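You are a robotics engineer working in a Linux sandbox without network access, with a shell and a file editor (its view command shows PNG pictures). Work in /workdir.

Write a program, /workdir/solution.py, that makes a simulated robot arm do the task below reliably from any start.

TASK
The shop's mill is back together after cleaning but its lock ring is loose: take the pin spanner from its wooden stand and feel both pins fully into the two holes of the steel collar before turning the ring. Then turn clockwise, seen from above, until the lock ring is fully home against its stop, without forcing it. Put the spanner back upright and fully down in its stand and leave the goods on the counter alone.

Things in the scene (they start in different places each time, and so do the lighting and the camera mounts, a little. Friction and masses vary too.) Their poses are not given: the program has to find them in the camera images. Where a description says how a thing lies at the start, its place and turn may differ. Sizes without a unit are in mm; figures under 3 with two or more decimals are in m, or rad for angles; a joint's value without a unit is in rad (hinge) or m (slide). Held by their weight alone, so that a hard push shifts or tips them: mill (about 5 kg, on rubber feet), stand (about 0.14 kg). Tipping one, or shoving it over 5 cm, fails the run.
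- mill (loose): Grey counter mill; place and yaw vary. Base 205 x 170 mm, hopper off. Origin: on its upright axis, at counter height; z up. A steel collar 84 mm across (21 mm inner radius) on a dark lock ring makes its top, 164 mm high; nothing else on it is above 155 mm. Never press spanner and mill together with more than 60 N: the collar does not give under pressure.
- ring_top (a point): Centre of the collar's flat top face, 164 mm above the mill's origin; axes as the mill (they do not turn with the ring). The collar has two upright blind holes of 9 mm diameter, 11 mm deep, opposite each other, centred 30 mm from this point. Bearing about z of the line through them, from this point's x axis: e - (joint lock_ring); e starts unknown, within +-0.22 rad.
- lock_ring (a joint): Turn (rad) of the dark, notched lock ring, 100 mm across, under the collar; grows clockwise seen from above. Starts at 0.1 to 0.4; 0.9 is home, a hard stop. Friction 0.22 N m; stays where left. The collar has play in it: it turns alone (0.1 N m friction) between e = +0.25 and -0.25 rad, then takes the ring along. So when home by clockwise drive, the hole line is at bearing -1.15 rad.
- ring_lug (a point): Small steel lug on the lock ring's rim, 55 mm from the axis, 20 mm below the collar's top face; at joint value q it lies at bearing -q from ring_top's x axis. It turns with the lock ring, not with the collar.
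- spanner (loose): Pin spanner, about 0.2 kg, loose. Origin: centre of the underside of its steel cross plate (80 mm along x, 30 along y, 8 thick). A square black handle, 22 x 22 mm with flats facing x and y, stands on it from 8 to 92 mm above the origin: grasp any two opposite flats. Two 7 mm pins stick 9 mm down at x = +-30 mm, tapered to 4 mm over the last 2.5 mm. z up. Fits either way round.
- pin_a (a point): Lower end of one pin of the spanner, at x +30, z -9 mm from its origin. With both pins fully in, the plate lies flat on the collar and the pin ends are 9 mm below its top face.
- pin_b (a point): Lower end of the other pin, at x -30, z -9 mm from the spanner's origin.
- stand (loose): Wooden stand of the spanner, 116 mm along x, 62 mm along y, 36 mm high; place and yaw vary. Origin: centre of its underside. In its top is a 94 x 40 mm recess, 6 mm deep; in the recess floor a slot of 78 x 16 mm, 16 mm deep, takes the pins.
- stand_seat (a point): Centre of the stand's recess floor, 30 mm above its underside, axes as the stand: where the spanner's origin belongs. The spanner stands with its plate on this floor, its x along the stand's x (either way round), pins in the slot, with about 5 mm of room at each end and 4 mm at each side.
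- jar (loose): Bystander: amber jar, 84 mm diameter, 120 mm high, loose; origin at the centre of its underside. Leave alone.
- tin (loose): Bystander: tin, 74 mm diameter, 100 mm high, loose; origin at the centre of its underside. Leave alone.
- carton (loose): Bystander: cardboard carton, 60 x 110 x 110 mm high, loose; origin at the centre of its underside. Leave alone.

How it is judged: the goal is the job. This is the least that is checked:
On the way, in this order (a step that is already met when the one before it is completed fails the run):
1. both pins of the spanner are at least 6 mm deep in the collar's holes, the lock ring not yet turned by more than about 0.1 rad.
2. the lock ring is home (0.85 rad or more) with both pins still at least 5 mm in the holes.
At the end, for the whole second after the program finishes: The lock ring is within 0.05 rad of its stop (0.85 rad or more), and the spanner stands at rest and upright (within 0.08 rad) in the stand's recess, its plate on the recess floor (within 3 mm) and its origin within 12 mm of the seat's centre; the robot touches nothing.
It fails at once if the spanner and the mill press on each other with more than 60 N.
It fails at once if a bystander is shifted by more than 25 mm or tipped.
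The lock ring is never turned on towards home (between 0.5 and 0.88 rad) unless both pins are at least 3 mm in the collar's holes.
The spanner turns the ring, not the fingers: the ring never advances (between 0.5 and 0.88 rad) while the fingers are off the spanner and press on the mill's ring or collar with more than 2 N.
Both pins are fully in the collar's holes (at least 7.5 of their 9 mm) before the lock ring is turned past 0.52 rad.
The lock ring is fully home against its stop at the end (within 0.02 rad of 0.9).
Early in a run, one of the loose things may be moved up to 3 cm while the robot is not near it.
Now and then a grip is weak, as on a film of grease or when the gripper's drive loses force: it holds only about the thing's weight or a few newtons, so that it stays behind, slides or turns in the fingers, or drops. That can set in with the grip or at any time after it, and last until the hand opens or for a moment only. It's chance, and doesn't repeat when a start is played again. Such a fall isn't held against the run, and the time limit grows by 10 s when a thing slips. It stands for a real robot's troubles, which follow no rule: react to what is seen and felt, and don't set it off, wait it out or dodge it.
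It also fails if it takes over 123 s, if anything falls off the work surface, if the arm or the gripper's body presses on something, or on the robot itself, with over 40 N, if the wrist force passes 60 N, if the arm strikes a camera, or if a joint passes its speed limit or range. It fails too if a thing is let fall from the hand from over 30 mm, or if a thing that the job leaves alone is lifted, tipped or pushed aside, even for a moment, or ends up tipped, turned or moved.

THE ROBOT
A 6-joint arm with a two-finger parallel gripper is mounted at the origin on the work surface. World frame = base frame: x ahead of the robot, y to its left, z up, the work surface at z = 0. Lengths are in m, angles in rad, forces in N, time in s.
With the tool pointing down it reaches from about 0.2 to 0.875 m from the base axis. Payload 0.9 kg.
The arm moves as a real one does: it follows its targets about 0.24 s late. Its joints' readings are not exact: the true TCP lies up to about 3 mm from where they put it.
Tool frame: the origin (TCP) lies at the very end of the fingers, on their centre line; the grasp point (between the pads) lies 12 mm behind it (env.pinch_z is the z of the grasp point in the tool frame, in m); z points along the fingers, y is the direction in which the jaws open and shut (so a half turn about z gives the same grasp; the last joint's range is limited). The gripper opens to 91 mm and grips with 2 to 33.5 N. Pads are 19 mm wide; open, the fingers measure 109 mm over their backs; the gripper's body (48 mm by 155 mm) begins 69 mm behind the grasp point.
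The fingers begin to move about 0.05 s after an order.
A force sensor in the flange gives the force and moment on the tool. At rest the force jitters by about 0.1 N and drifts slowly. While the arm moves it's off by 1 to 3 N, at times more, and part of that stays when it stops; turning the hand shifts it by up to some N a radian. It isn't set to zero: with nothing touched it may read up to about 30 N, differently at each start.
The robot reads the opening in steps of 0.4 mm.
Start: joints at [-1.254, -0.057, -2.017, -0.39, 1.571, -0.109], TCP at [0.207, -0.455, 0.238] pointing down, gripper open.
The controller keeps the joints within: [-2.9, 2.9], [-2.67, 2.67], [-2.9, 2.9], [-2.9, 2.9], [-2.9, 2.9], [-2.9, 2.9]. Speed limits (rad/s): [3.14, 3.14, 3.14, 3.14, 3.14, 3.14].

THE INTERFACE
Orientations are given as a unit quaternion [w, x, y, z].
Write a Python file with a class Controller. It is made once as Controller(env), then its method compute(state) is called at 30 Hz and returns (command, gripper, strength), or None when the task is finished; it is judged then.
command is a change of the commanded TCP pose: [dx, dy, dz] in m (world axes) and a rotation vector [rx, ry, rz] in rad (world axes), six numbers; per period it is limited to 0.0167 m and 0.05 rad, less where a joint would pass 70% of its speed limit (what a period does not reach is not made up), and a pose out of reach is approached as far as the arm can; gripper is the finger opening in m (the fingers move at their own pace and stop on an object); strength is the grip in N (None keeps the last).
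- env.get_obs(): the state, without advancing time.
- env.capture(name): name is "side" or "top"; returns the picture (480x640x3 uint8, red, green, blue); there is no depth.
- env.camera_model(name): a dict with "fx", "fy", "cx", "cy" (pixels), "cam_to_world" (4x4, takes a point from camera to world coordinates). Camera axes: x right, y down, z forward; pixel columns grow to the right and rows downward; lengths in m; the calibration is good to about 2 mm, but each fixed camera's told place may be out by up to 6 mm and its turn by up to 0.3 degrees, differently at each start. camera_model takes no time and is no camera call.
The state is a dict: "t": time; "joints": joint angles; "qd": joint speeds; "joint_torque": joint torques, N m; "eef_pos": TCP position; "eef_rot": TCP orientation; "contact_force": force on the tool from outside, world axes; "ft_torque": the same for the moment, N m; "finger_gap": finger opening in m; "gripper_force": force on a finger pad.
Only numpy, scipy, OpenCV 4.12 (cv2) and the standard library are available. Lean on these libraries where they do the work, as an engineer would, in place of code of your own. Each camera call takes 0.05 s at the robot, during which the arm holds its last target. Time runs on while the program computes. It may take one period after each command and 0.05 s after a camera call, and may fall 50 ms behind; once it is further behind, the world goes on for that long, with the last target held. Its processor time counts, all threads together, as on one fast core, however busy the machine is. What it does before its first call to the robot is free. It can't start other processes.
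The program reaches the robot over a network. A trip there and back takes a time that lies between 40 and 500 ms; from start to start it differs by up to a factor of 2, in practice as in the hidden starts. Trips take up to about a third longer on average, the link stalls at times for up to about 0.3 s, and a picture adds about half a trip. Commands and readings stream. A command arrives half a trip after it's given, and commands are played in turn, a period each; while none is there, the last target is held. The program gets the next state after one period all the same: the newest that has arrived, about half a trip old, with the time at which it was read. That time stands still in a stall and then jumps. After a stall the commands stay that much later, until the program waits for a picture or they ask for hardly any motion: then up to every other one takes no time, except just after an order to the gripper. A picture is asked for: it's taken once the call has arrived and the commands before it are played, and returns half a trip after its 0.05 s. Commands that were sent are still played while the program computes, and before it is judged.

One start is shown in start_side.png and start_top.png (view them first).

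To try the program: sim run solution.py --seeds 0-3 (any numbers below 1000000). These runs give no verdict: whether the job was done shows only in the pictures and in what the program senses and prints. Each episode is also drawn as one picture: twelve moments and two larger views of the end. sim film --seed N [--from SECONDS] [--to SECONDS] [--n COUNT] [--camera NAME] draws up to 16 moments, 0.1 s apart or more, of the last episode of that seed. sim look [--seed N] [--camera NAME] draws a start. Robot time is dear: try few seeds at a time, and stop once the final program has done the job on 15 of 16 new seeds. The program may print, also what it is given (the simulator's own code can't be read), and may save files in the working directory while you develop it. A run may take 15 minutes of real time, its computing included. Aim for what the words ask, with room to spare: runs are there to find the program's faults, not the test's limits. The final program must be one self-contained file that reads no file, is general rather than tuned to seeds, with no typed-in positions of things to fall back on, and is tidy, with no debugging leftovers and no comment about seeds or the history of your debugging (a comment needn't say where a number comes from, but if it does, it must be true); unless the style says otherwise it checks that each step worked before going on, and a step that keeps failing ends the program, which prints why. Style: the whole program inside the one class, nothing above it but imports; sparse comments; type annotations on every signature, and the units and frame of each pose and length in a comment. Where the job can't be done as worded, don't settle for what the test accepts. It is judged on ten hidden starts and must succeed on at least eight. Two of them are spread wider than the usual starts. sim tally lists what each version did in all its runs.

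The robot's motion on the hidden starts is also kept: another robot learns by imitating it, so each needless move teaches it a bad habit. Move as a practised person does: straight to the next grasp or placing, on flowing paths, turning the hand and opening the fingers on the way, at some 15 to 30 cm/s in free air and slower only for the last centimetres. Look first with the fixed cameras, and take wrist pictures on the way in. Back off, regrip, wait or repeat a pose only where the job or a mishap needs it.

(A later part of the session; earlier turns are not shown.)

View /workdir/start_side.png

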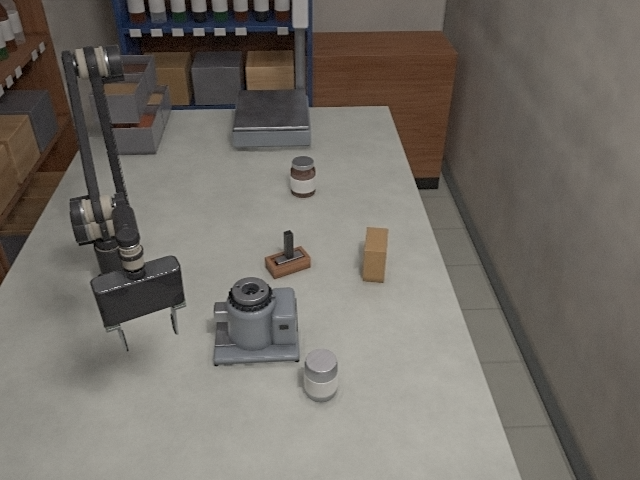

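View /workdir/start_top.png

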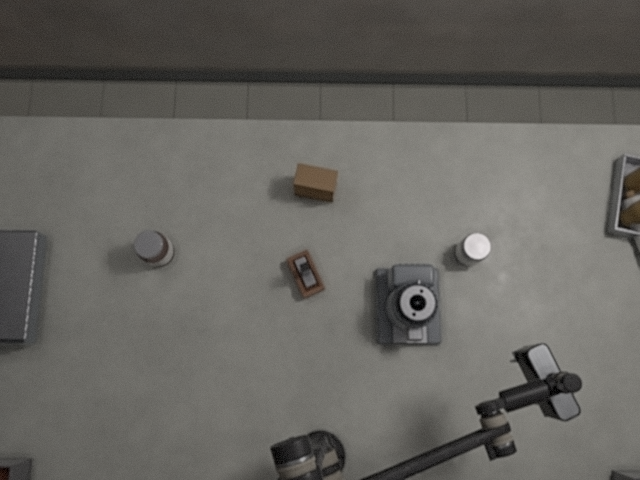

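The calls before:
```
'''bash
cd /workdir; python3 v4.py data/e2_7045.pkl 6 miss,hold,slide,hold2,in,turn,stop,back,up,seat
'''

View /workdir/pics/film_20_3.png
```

```text
16.19 miss [  1.7   0.9 255.2] [ -0.2  -0.1 263.3] -0.764 [-0.0  0.1  0.1] F [-0.1 -0.2 -0.2] T [-0.7 -0.8 -0.2] 21.8 33.3
16.38 miss [  6.5   3.3 234.5] [ -0.2  -0.1 263.3] -0.764 [0.0 0.0 0.0] F [-0.0 -0.2  0.0] T [-1.2 -0.9 -0.1] 21.8 33.3
16.59 miss [  7.0   3.5 232.2] [  0.6  -0.7 263.3] -0.764 [-1.7 -2.1 -0.0] F [ 0.2  0.2 -0.5] T [ 0.8 -0.5 -0.4] 21.8 33.3
16.79 miss [  7.0   3.5 232.2] [  3.1   0.4 251.7] -0.764 [-1.4 -1.6 -1.0] F [-1.1 -0.6  1.4] T [-0.9  0.3 -0.1] 21.8 33.3
16.98 miss [  7.0   3.5 232.1] [  5.8   2.9 237.7] -0.764 [ 1.8 -0.3 -0.2] F [ 0.7 -0.5  0.5] T [-1.6 -0.9 -1.0] 21.8 33.3
17.17 miss [  7.0   3.5 231.3] [  7.7   4.7 233.5] -0.764 [ 2.8 -2.3  2.4] F [ 0.8 -0.7  0.3] T [-1.5 -0.5 -0.2] 21.8 33.3
17.39 miss [  7.0   3.5 230.5] [  6.9   3.5 232.6] -0.764 [-2.9  1.8  1.8] F [-0.4 -0.2  0.4] T [-3.0  0.6 -0.4] 21.8 33.3
17.57 miss [  7.0   3.5 229.7] [  7.1   3.7 232.2] -0.764 [-0.5  0.1  1.0] F [-0.2 -0.5 -0.3] T [-3.0 -1.2 -0.3] 21.8 33.3
17.78 miss [  7.0   3.5 228.9] [  7.1   3.7 231.4] -0.764 [ 0.6 -0.6  0.3] F [ 0.1 -0.2 -0.4] T [-3.3 -1.4 -0.9] 21.8 33.3
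17.97 miss [  7.0   3.5 228.1] [  6.9   3.5 230.7] -0.764 [ 0.0 -0.1  0.0] F [ 0.1 -0.4 -0.5] T [-2.7 -1.7 -0.7] 21.8 33.3
18.19 miss [  7.0   3.5 227.3] [  6.9   3.4 229.8] -0.764 [-0.2  0.1 -0.0] F [-0.1 -0.4  0.3] T [-2.6 -0.6 -0.6] 21.8 33.3
18.38 miss [  7.0   3.5 226.5] [  6.9   3.4 229.0] -0.764 [-0.2  0.1 -0.0] F [ 0.1 -0.5  0.0] T [-1.7 -0.4 -0.4] 21.8 33.3
18.60 miss [  7.0   3.5 225.7] [  7.1   3.2 228.7] -0.764 [-1.0 -0.8 -0.0] F [ 0.1 -0.2  1.5] T [ 2.2  2.7 -0.4] 21.8 33.3
18.76 miss [  7.0   3.5 224.9] [  7.3   3.1 228.6] -0.764 [-2.3 -1.5  0.3] F [-0.5 -0.4  3.3] T [ 9.0 11.1 -1.0] 21.8 33.3
19.00 hold [  7.0   3.5 224.8] [  7.7   2.8 228.4] -0.764 [-3.5 -2.9  0.3] F [-1.2  0.4  7.0] T [22.6 29.0 -0.3] 21.8 33.3
19.19 hold [  7.0   3.5 224.8] [  8.0   2.5 228.4] -0.764 [-4.4 -4.3  0.1] F [-1.8  0.9  9.0] T [31.5 39.3  0.1] 21.8 33.3
19.37 hold [  7.0   3.5 224.8] [  8.3   2.3 228.3] -0.764 [-5.3 -5.4  0.1] F [-1.6  1.0 10.4] T [34.8 43.3 -0.6] 21.8 33.3
19.57 hold [  7.0   3.5 224.8] [  8.4   2.2 228.3] -0.764 [-5.7 -5.9  0.1] F [-1.7  1.1 10.4] T [36.6 45.7 -1.0] 21.8 33.3
19.77 hold [  7.0   3.5 224.8] [  8.4   2.2 228.3] -0.764 [-5.7 -5.9  0.1] F [-1.7  0.9 10.6] T [37.2 46.3 -0.6] 21.8 33.3
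19.99 hold [  7.0   3.5 224.8] [  8.4   2.2 228.3] -0.764 [-5.7 -5.9  0.1] F [-1.7  0.8 10.7] T [38.3 47.3 -1.1] 21.8 33.3
20.18 hold [  7.0   3.5 224.8] [  8.4   2.2 228.3] -0.764 [-5.7 -5.9  0.1] F [-1.8  1.0 10.5] T [37.8 47.2 -0.9] 21.8 33.3
20.37 slide [  6.8   3.4 224.8] [  8.4   2.2 228.3] -0.764 [-5.7 -5.9  0.1] F [-1.9  1.1 10.7] T [38.0 47.2 -0.9] 21.8 33.3
20.59 slide [  6.4   3.0 224.8] [  8.4   2.2 228.3] -0.764 [-5.7 -5.9  0.1] F [-1.6  1.0 10.6] T [37.6 46.5 -1.2] 21.8 33.3
20.78 slide [  6.0   2.5 224.8] [  8.4   2.2 228.3] -0.764 [-5.7 -5.9  0.1] F [-1.9  0.9 10.6] T [38.1 46.7 -1.1] 21.8 33.3
20.99 slide [  5.6   2.1 224.8] [  8.4   2.2 228.3] -0.764 [-5.0 -6.5 -0.4] F [-1.9  1.0 11.2] T [40.5 50.5  0.9] 21.8 33.3
21.19 slide [  5.2   1.7 224.8] [  8.3   2.0 228.3] -0.764 [-3.6 -7.7 -0.4] F [-1.6  0.9 11.1] T [38.5 46.7 -1.2] 21.8 33.3
21.40 slide [  4.8   1.2 224.8] [  8.3   1.9 228.3] -0.764 [-1.9 -9.0 -0.4] F [-1.8  1.4 11.7] T [44.5 52.8 -1.6] 21.8 33.3
21.59 slide [  4.4   0.8 224.8] [  8.2   1.7 228.3] -0.764 [ -0.7 -10.0  -0.3] F [-1.4  1.3 11.5] T [49.0 39.7 -2.4] 21.8 33.3
21.76 slide [  3.9   0.4 224.8] [  8.2   1.6 228.2] -0.764 [  0.2 -10.6  -0.3] F [-1.3  2.1 11.9] T [60.5 35.4 -1.6] 21.8 33.4
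21.98 slide [  3.5  -0.1 224.8] [  8.1   1.4 228.3] -0.764 [  1.0 -11.5  -0.2] F [-0.2  1.8 11.1] T [61.4 14.5 -1.7] 21.8 33.4
22.18 slide [  3.1  -0.5 224.8] [  7.9   1.3 228.3] -0.764 [  2.0 -12.4  -0.2] F [ 0.3  2.4 11.2] T [69.8  2.3 -1.8] 21.8 33.4
22.39 slide [  2.7  -0.9 224.8] [  7.6   0.8 228.3] -0.764 [  1.7 -12.7  -0.1] F [ 1.2  1.7 10.5] T [ 52.9 -18.0  -1.7] 21.8 33.4
22.59 slide [  2.3  -1.4 224.8] [  7.3   0.3 228.3] -0.764 [  1.6 -12.8  -0.1] F [ 1.0  1.2 10.2] T [ 46.4 -22.4  -1.2] 21.8 33.4
22.77 hold2 [  2.1  -1.5 224.8] [  6.9  -0.2 228.3] -0.764 [  1.5 -12.8   0.1] F [1.4 1.3 9.9] T [ 45.9 -25.1  -0.9] 21.8 33.4
22.97 hold2 [  2.1  -1.5 224.8] [  6.5  -0.6 228.3] -0.764 [  1.5 -12.8   0.5] F [1.2 1.3 9.7] T [ 43.5 -25.5  -1.1] 21.8 33.4
23.19 hold2 [  2.1  -1.5 224.8] [  6.1  -1.0 228.2] -0.764 [  1.5 -12.8   0.7] F [1.3 1.4 9.6] T [ 41.1 -26.8  -1.7] 21.8 33.4
23.39 hold2 [  2.1  -1.5 224.8] [  5.9  -1.2 228.2] -0.764 [  1.5 -12.8   0.7] F [1.4 1.2 9.8] T [ 41.4 -27.6  -1.2] 21.8 33.4
23.58 hold2 [  2.1  -1.5 224.8] [  5.9  -1.2 228.2] -0.764 [  1.6 -12.8   0.8] F [1.4 1.0 9.6] T [ 42.3 -29.1  -0.2] 21.8 33.4
23.78 in [  2.1  -1.5 224.1] [  5.9  -1.2 228.2] -0.764 [  1.6 -12.8   0.8] F [1.4 1.1 9.5] T [ 42.3 -29.0  -1.2] 21.8 33.4
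23.93 in [  2.1  -1.5 223.1] [  5.9  -1.2 228.2] -0.764 [  1.6 -12.8   0.8] F [1.6 1.1 9.5] T [ 42.5 -29.6  -0.9] 21.8 33.4
24.14 in [  2.1  -1.5 222.1] [  5.9  -1.2 228.2] -0.764 [  1.6 -12.8   0.8] F [1.4 1.2 9.6] T [ 42.1 -29.1  -1.3] 21.8 33.4
24.39 in [  2.1  -1.5 221.1] [  6.0  -1.3 228.1] -0.764 [  0.8 -13.7   0.9] F [ 0.7  1.9 11.3] T [57.6 -9.7  0.1] 21.8 33.4
24.58 in [  2.1  -1.5 220.1] [  6.1  -1.4 228.0] -0.764 [ -0.2 -15.0   1.0] F [-0.8  2.6 13.1] T [79.4 16.6  0.3] 21.8 33.4
24.77 in [  2.1  -1.5 219.1] [  6.3  -1.6 228.0] -0.764 [ -1.5 -16.3   1.0] F [-1.4  2.9 14.6] T [85.5 41.2  0.6] 21.8 33.4
24.96 in [  2.1  -1.5 218.1] [  6.5  -1.8 227.9] -0.764 [ -2.7 -17.6   0.9] F [-2.5  3.6 16.6] T [101.0  67.2   0.8] 21.8 33.4
25.18 in [  2.1  -1.5 217.1] [  6.6  -1.9 227.8] -0.764 [ -4.1 -19.3   0.5] F [-2.8  3.8 17.3] T [110.3  76.3  -0.4] 21.8 33.4
25.38 in [  2.1  -1.5 216.1] [  6.6  -1.9 227.8] -0.764 [ -5.6 -21.1   0.5] F [-3.2  3.9 18.1] T [113.1  83.5   0.4] 21.8 33.4
25.59 in [  2.1  -1.5 216.1] [  7.1  -2.7 227.9] -0.764 [ -8.1 -23.0  -0.4] F [-2.9  2.9 18.9] T [93.1 70.4  0.4] 21.8 33.4
25.80 in [  2.1  -1.5 216.1] [  7.5  -3.0 227.8] -0.764 [ -9.6 -24.8  -0.9] F [-2.9  3.0 20.2] T [98.4 76.6  1.4] 21.8 33.4
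25.96 in [  2.1  -1.5 216.1] [  7.8  -3.3 227.8] -0.764 [-10.7 -25.8  -1.2] F [-3.4  3.7 21.6] T [105.0  88.5   0.9] 21.8 33.5
26.19 in [  2.1  -1.5 216.1] [  7.9  -3.4 227.8] -0.764 [-11.1 -26.3  -1.6] F [-3.8  3.9 22.2] T [108.6  91.2   1.1] 21.8 33.5
26.38 in [  2.1  -1.5 216.1] [  7.9  -3.4 227.7] -0.764 [-11.2 -26.4  -1.6] F [-3.8  4.0 22.3] T [109.8  92.2   0.5] 21.8 33.5
27.70 turn [  2.1  -1.5 217.7] [  7.9  -3.4 227.7] -0.764 [-11.2 -26.4  -1.6] F [-4.1  3.9 22.1] T [110.6  93.0   0.6] 21.8 33.5
27.89 turn [  2.1  -1.5 219.2] [  7.9  -3.4 227.7] -0.764 [-11.2 -26.4  -1.6] F [-3.8  4.3 22.2] T [109.9  92.7   0.8] 21.8 33.5
28.10 turn [  2.1  -1.5 219.2] [  7.9  -3.4 227.7] -0.824 [-11.9 -26.0  58.4] F [-3.4  3.8 22.2] T [108.8  91.0   1.3] 21.8 33.5
28.30 turn [  2.1  -1.5 219.2] [  7.7  -3.2 227.9] -0.884 [-11.2 -24.0 118.4] F [-1.2  2.2 18.9] T [66.3 36.2  0.6] 21.8 33.5
28.50 turn [  2.1  -1.5 219.2] [  7.6  -3.2 227.9] -0.944 [-11.4 -23.2 169.8] F [-0.5  1.5 17.2] T [48.5 17.8  9.6] 21.8 33.5
28.66 turn [  2.1  -1.5 219.2] [  7.5  -3.3 227.9] -1.004 [-11.7 -22.8 194.5] F [-0.7  1.1 16.7] T [42.7 17.1  9.0] 21.8 33.5
28.89 turn [  2.1  -1.5 219.2] [  7.5  -3.7 227.9] -1.064 [-12.4 -22.0 187.9] F [-0.6  0.2 17.0] T [27.3 15.7  6.6] 21.8 33.5
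29.10 turn [  2.1  -1.5 219.2] [  7.4  -4.1 227.9] -1.124 [-12.8 -21.5 185.5] F [ 0.1 -0.0 16.4] T [18.5 14.5  3.1] 21.8 33.5
29.30 turn [  2.1  -1.5 219.2] [  7.3  -4.3 227.9] -1.184 [-13.2 -21.2 185.4] F [-0.3 -0.1 17.3] T [16.8 13.8  2.1] 21.8 33.5
29.50 turn [  2.1  -1.5 219.2] [  7.3  -4.4 228.0] -1.244 [-13.4 -21.0 185.4] F [-0.0  0.3 17.0] T [13.8 13.0  0.7] 21.8 33.5
29.71 turn [  2.1  -1.5 219.2] [  7.2  -4.4 228.0] -1.304 [-13.5 -21.0 182.8] F [-0.3 -0.0 17.0] T [10.6  7.0 -0.6] 21.8 33.5
29.89 turn [  2.1  -1.5 219.2] [  7.2  -4.5 228.0] -1.316 [-13.0 -21.3 139.6] F [-0.1 -0.3 17.1] T [10.1  6.8 -2.4] 21.8 33.5
30.11 turn [  2.1  -1.5 219.2] [  7.2  -4.5 228.0] -1.328 [-12.4 -21.6  86.6] F [ 0.3  0.9 17.3] T [10.1  4.0 -3.6] 21.8 33.5
30.30 turn [  2.1  -1.5 219.2] [  7.2  -4.5 228.0] -1.340 [-11.9 -21.9  50.9] F [ 0.7  0.2 17.2] T [12.5  4.5 -3.3] 21.8 33.5
30.50 turn [  2.1  -1.5 219.2] [  7.2  -4.5 228.0] -1.352 [-11.9 -21.9  40.0] F [ 0.7  0.2 17.1] T [12.5  3.3 -5.8] 21.8 33.5
30.69 turn [  2.1  -1.5 219.2] [  7.2  -4.5 228.0] -1.364 [-11.9 -21.8  38.5] F [ 0.6  0.6 17.2] T [12.7  4.6 -4.0] 21.8 33.5
30.92 turn [  2.1  -1.5 219.2] [  7.2  -4.5 228.0] -1.376 [-11.9 -21.8  36.5] F [ 0.6  0.4 16.9] T [ 9.8  3.0 -6.3] 21.8 33.5
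31.08 turn [  2.1  -1.5 219.2] [  7.2  -4.6 228.0] -1.388 [-12.0 -21.8  38.5] F [ 0.8  0.5 16.6] T [10.8  2.2 -6.0] 21.8 33.5
31.30 turn [  2.1  -1.5 219.2] [  7.2  -4.6 228.0] -1.400 [-12.0 -21.8  37.5] F [ 0.9  0.0 17.2] T [ 9.0  2.3 -5.4] 21.8 33.5
31.51 turn [  2.1  -1.5 219.2] [  7.2  -4.6 228.0] -1.412 [-12.1 -21.8  36.9] F [ 0.6  0.1 16.8] T [ 8.2  1.5 -7.2] 21.8 33.5
31.71 turn [  2.1  -1.5 219.2] [  7.2  -4.6 228.0] -1.424 [-12.1 -21.8  37.0] F [ 0.8  0.2 16.5] T [ 7.7  1.5 -7.1] 21.8 33.5
31.91 turn [  2.1  -1.5 219.2] [  7.2  -4.6 228.0] -1.436 [-12.1 -21.7  37.0] F [ 1.0  0.1 17.1] T [ 7.4  0.9 -7.6] 21.8 33.5
32.08 turn [  2.1  -1.5 219.2] [  7.1  -4.6 228.0] -1.448 [-12.2 -21.7  38.5] F [ 0.6 -0.1 16.7] T [ 6.8 -0.7 -7.5] 21.8 33.5
32.31 turn [  2.1  -1.5 219.2] [  7.1  -4.6 228.0] -1.460 [-12.2 -21.7  37.0] F [ 1.1  0.5 16.9] T [ 6.3 -0.7 -8.5] 21.8 33.5
32.50 turn [  2.1  -1.5 219.2] [  7.1  -4.6 228.0] -1.472 [-12.3 -21.6  37.6] F [ 1.1  0.1 16.9] T [ 6.4 -0.8 -7.4] 21.8 33.5
32.70 turn [  2.1  -1.5 219.2] [  7.1  -4.6 228.0] -1.484 [-12.3 -21.6  37.6] F [ 0.9  0.1 16.8] T [ 7.1 -1.9 -8.4] 21.8 33.5
32.90 turn [  2.1  -1.5 219.2] [  7.1  -4.6 228.0] -1.496 [-12.4 -21.5  37.7] F [ 1.0 -0.1 16.5] T [ 4.9 -2.1 -8.5] 21.8 33.5
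33.08 turn [  2.1  -1.5 219.2] [  7.1  -4.6 228.0] -1.508 [-12.6 -21.4  39.2] F [ 0.9 -0.2 16.6] T [ 5.9 -2.9 -8.3] 21.8 33.5
33.29 turn [  2.1  -1.5 219.2] [  7.1  -4.6 228.0] -1.520 [-12.7 -21.2  38.8] F [ 1.3  0.1 16.9] T [ 5.9 -6.0 -8.4] 21.8 33.5
33.52 turn [  2.1  -1.5 219.2] [  7.1  -4.6 228.0] -1.532 [-12.7 -21.2  37.4] F [ 1.1  0.2 16.6] T [ 5.8 -2.9 -7.5] 21.8 33.5
33.68 turn [  2.1  -1.5 219.2] [  7.1  -4.6 228.0] -1.544 [-12.8 -21.2  39.3] F [ 1.1 -0.1 16.7] T [ 4.8 -2.7 -9.5] 21.8 33.5
33.89 stop [  2.1  -1.5 219.2] [  7.1  -4.6 228.0] -1.550 [-12.7 -21.2  32.9] F [ 1.2  0.0 16.7] T [ 6.1 -4.6 -8.2] 21.8 33.5
34.09 stop [  2.1  -1.5 219.2] [  7.1  -4.6 228.0] -1.550 [-12.6 -21.3  20.9] F [ 1.3  0.5 17.2] T [ 8.2 -5.0 -8.5] 21.8 33.5
34.28 stop [  2.1  -1.5 219.2] [  7.1  -4.6 228.0] -1.550 [-12.5 -21.3   9.4] F [ 1.5  0.4 16.9] T [ 7.6 -5.5 -8.5] 21.8 33.5
34.51 stop [  2.1  -1.5 219.2] [  7.1  -4.6 228.0] -1.550 [-12.5 -21.3   2.3] F [ 1.3  0.5 17.0] T [  6.3  -4.8 -10.7] 21.8 33.5
34.70 stop [  2.1  -1.5 219.2] [  7.1  -4.6 228.0] -1.550 [-12.5 -21.3   1.4] F [ 1.3  0.5 16.9] T [ 6.3 -4.3 -7.9] 21.8 33.5
34.91 back [  2.1  -1.5 219.2] [  7.1  -4.6 228.0] -1.540 [-12.4 -21.4  -8.2] F [ 1.1  0.3 17.0] T [ 6.7 -4.4 -7.3] 21.8 33.5
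35.11 back [  2.1  -1.5 219.2] [  7.1  -4.6 228.0] -1.499 [-11.9 -21.7 -49.5] F [ 1.2  0.5 16.8] T [ 6.7 -4.0 -7.6] 21.8 33.5
35.32 back [  2.1  -1.5 219.2] [  7.1  -4.6 228.0] -1.490 [-11.8 -21.7 -58.4] F [ 1.1  0.6 16.9] T [ 6.9 -4.3 -9.5] 21.8 33.5
35.48 back [  2.1  -1.5 219.2] [  7.1  -4.7 228.0] -1.490 [-10.6 -22.6 -49.4] F [ 1.5  1.0 16.7] T [ 15.3   3.9 -28.4] 21.8 33.5
35.64 back [  2.1  -1.5 219.2] [  7.1  -4.7 228.0] -1.490 [-10.7 -22.6 -24.2] F [ 0.7  0.9 16.9] T [ 18.1  -0.9 -29.1] 21.8 33.5
35.88 up [  2.1  -1.5 229.6] [  7.1  -4.6 228.0] -1.490 [-10.9 -22.6  -7.9] F [ 0.6  1.0 16.8] T [ 19.9   3.0 -26.6] 21.8 33.5
36.11 up [  2.1  -1.5 249.7] [  7.1  -4.6 228.0] -1.490 [-10.9 -22.5  -5.5] F [ 0.9  0.9 16.6] T [ 20.1   2.3 -27.9] 21.8 33.5
36.29 up [  2.1  -1.5 262.9] [  6.8  -4.3 228.2] -1.490 [ -8.4 -19.6  -4.2] F [ 3.6 -1.0 11.0] T [-28.2 -60.5 -17.9] 21.8 33.5
36.51 up [  2.6   3.7 263.2] [  0.2  -0.7 230.1] -1.478 [  5.5   7.8 -12.5] F [ 1.2  0.2 -1.3] T [  1.9  -4.1 -21.0] 21.8 33.5
36.69 up [  4.4  22.3 263.2] [  1.2  -1.1 245.2] -1.438 [  3.8   4.0 -53.0] F [ 1.3 -0.6 -0.9] T [ -0.3  -6.3 -18.7] 21.8 33.5
36.91 up [  7.2  52.0 263.2] [  2.0  -1.5 259.2] -1.372 [   1.4   -0.1 -117.8] F [ 1.3 -0.3 -0.3] T [ -0.6  -5.4 -18.6] 21.8 33.5
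37.10 up [ 10.9  90.5 263.2] [  2.1   2.5 262.9] -1.288 [  -1.5    0.5 -192.7] F [ 1.0 -0.8 -0.9] T [ -2.4  -4.2 -18.5] 21.8 33.5
37.19 up [ 15.2 135.2 263.2] [  3.5   8.5 264.5] -1.190 [  -2.3   -2.0 -276.5] F [ 1.1 -0.9  0.8] T [ -5.2  -7.8 -19.7] 21.8 33.5
37.51 up [ 19.8 183.9 263.2] [  7.4  48.8 263.8] -1.084 [  -0.6   -0.5 -295.0] F [ 1.8 -1.2  1.2] T [ -3.7  -6.4 -17.9] 21.8 33.5
37.70 up [ 24.6 233.9 263.2] [ 10.0  72.3 263.7] -0.974 [   2.0   -1.5 -353.5] F [ 0.9 -0.2 -0.0] T [ -2.7  -6.5 -17.0] 21.8 33.5
37.92 up [ 29.2 282.9 263.2] [ 12.1 101.0 263.5] -0.867 [  -2.7    0.4 -398.7] F [0.7 0.5 0.2] T [ -4.9  -3.1 -14.4] 21.8 33.5
38.06 up [ 33.6 328.5 263.2] [ 15.4 130.7 263.6] -0.767 [  -2.6    0.0 -433.5] F [ 0.2  1.0 -0.4] T [ -2.1  -5.0 -13.8] 21.8 33.5
38.28 up [ 37.4 368.2 263.2] [ 20.9 184.0 263.6] -0.680 [  -2.4   -0.4 -403.5] F [ 1.9 -2.3 -0.5] T [-2.3 -1.8 -9.5] 21.8 33.5
38.50 up [ 40.4 399.6 263.2] [ 24.5 238.2 262.0] -0.612 [  -1.9    2.9 -353.6] F [ 1.5 -1.1 -0.9] T [-2.7 -1.9 -6.0] 21.8 33.5
38.69 up [ 42.3 420.2 263.2] [ 28.7 285.9 262.1] -0.567 [   3.0    3.4 -295.1] F [ 0.2 -2.0  0.3] T [-2.6 -2.0 -3.5] 21.8 33.5
38.91 up [ 43.0 427.6 263.2] [ 32.9 334.1 262.2] -0.550 [   3.0    3.8 -205.2] F [-0.4 -1.0  0.0] T [-2.2 -0.5  0.0] 21.8 33.5
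40.45 up [ 43.0 427.6 243.9] [ 43.0 427.5 263.3] -0.550 [ 0.0  0.0 -0.1] F [-0.7 -1.1  0.0] T [-5.9  0.8  7.5] 21.8 33.5
40.67 up [ 43.0 427.6 199.3] [ 43.0 427.6 263.3] -0.550 [ 0.0  0.0 -0.0] F [-0.4 -1.2  0.0] T [-5.1  1.2  8.1] 21.8 33.5
40.84 up [ 43.0 427.6 149.7] [ 44.4 428.1 261.9] -0.550 [ 1.8 -4.9  0.0] F [-0.2 -1.7  1.7] T [-4.0 -0.3  6.9] 21.8 33.5
41.04 up [ 43.0 427.6 115.3] [ 44.3 428.1 237.8] -0.550 [ 1.1 -3.0  0.0] F [-0.8 -1.0  0.9] T [-1.8  1.2  6.7] 21.8 33.5
42.36 seat [ 43.0 427.6 108.7] [ 42.6 428.4 110.2] -0.550 [1.5 0.3 1.4] F [-0.6 -0.9 -0.0] T [-4.2  0.9  7.3] 21.8 33.5
42.57 seat [ 43.0 427.6 100.9] [ 42.6 428.3 110.1] -0.550 [0.8 0.2 1.4] F [-0.5 -1.1  0.0] T [-4.4  1.7  7.8] 21.8 33.5
42.77 seat [ 43.0 427.6  91.0] [ 42.8 428.1 110.0] -0.550 [ 0.4 -0.1  1.2] F [-0.6 -1.0  0.0] T [-4.1  1.5  7.6] 21.8 33.5
42.95 seat [ 43.0 427.6  85.2] [ 43.0 427.8 107.2] -0.550 [ 0.3 -0.3  0.5] F [ 0.1 -0.8  0.5] T [-3.3 -0.0  6.5] 21.8 33.5
43.12 seat [ 43.0 427.6  85.0] [ 43.0 427.6 100.8] -0.550 [ 0.1 -0.0  0.1] F [-1.3 -1.0  0.6] T [-2.0  1.2  7.2] 21.8 33.5
43.37 seat [ 43.0 427.6  85.0] [ 42.9 427.5  90.3] -0.550 [-0.1  0.5 -0.0] F [-0.2 -0.6  0.2] T [-0.5  0.2  7.1] 21.8 33.5
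43.56 seat [ 43.0 427.6  85.0] [ 42.9 427.5  86.2] -0.550 [-0.1  0.3 -0.1] F [-0.2 -0.4  0.1] T [-0.2  1.5  7.3] 21.8 33.5
43.73 seat [ 43.0 427.6  85.0] [ 43.1 427.6  85.5] -0.550 [-0.1 -0.7 -0.9] F [-0.5 -0.7  0.7] T [-4.0  3.1  6.1] 21.8 33.5
43.94 seat [ 43.0 427.6  85.0] [ 43.2 427.6  85.5] -0.550 [-1.6 -1.6  0.5] F [-0.8 -0.9  1.5] T [-4.1  4.1  7.4] 21.8 33.5
44.14 seat [ 43.0 427.6  85.0] [ 43.4 427.7  85.6] -0.550 [-0.2 -2.0  0.2] F [-0.2 -0.8  3.0] T [-3.0 -0.4  7.1] 26.0 0.0
```

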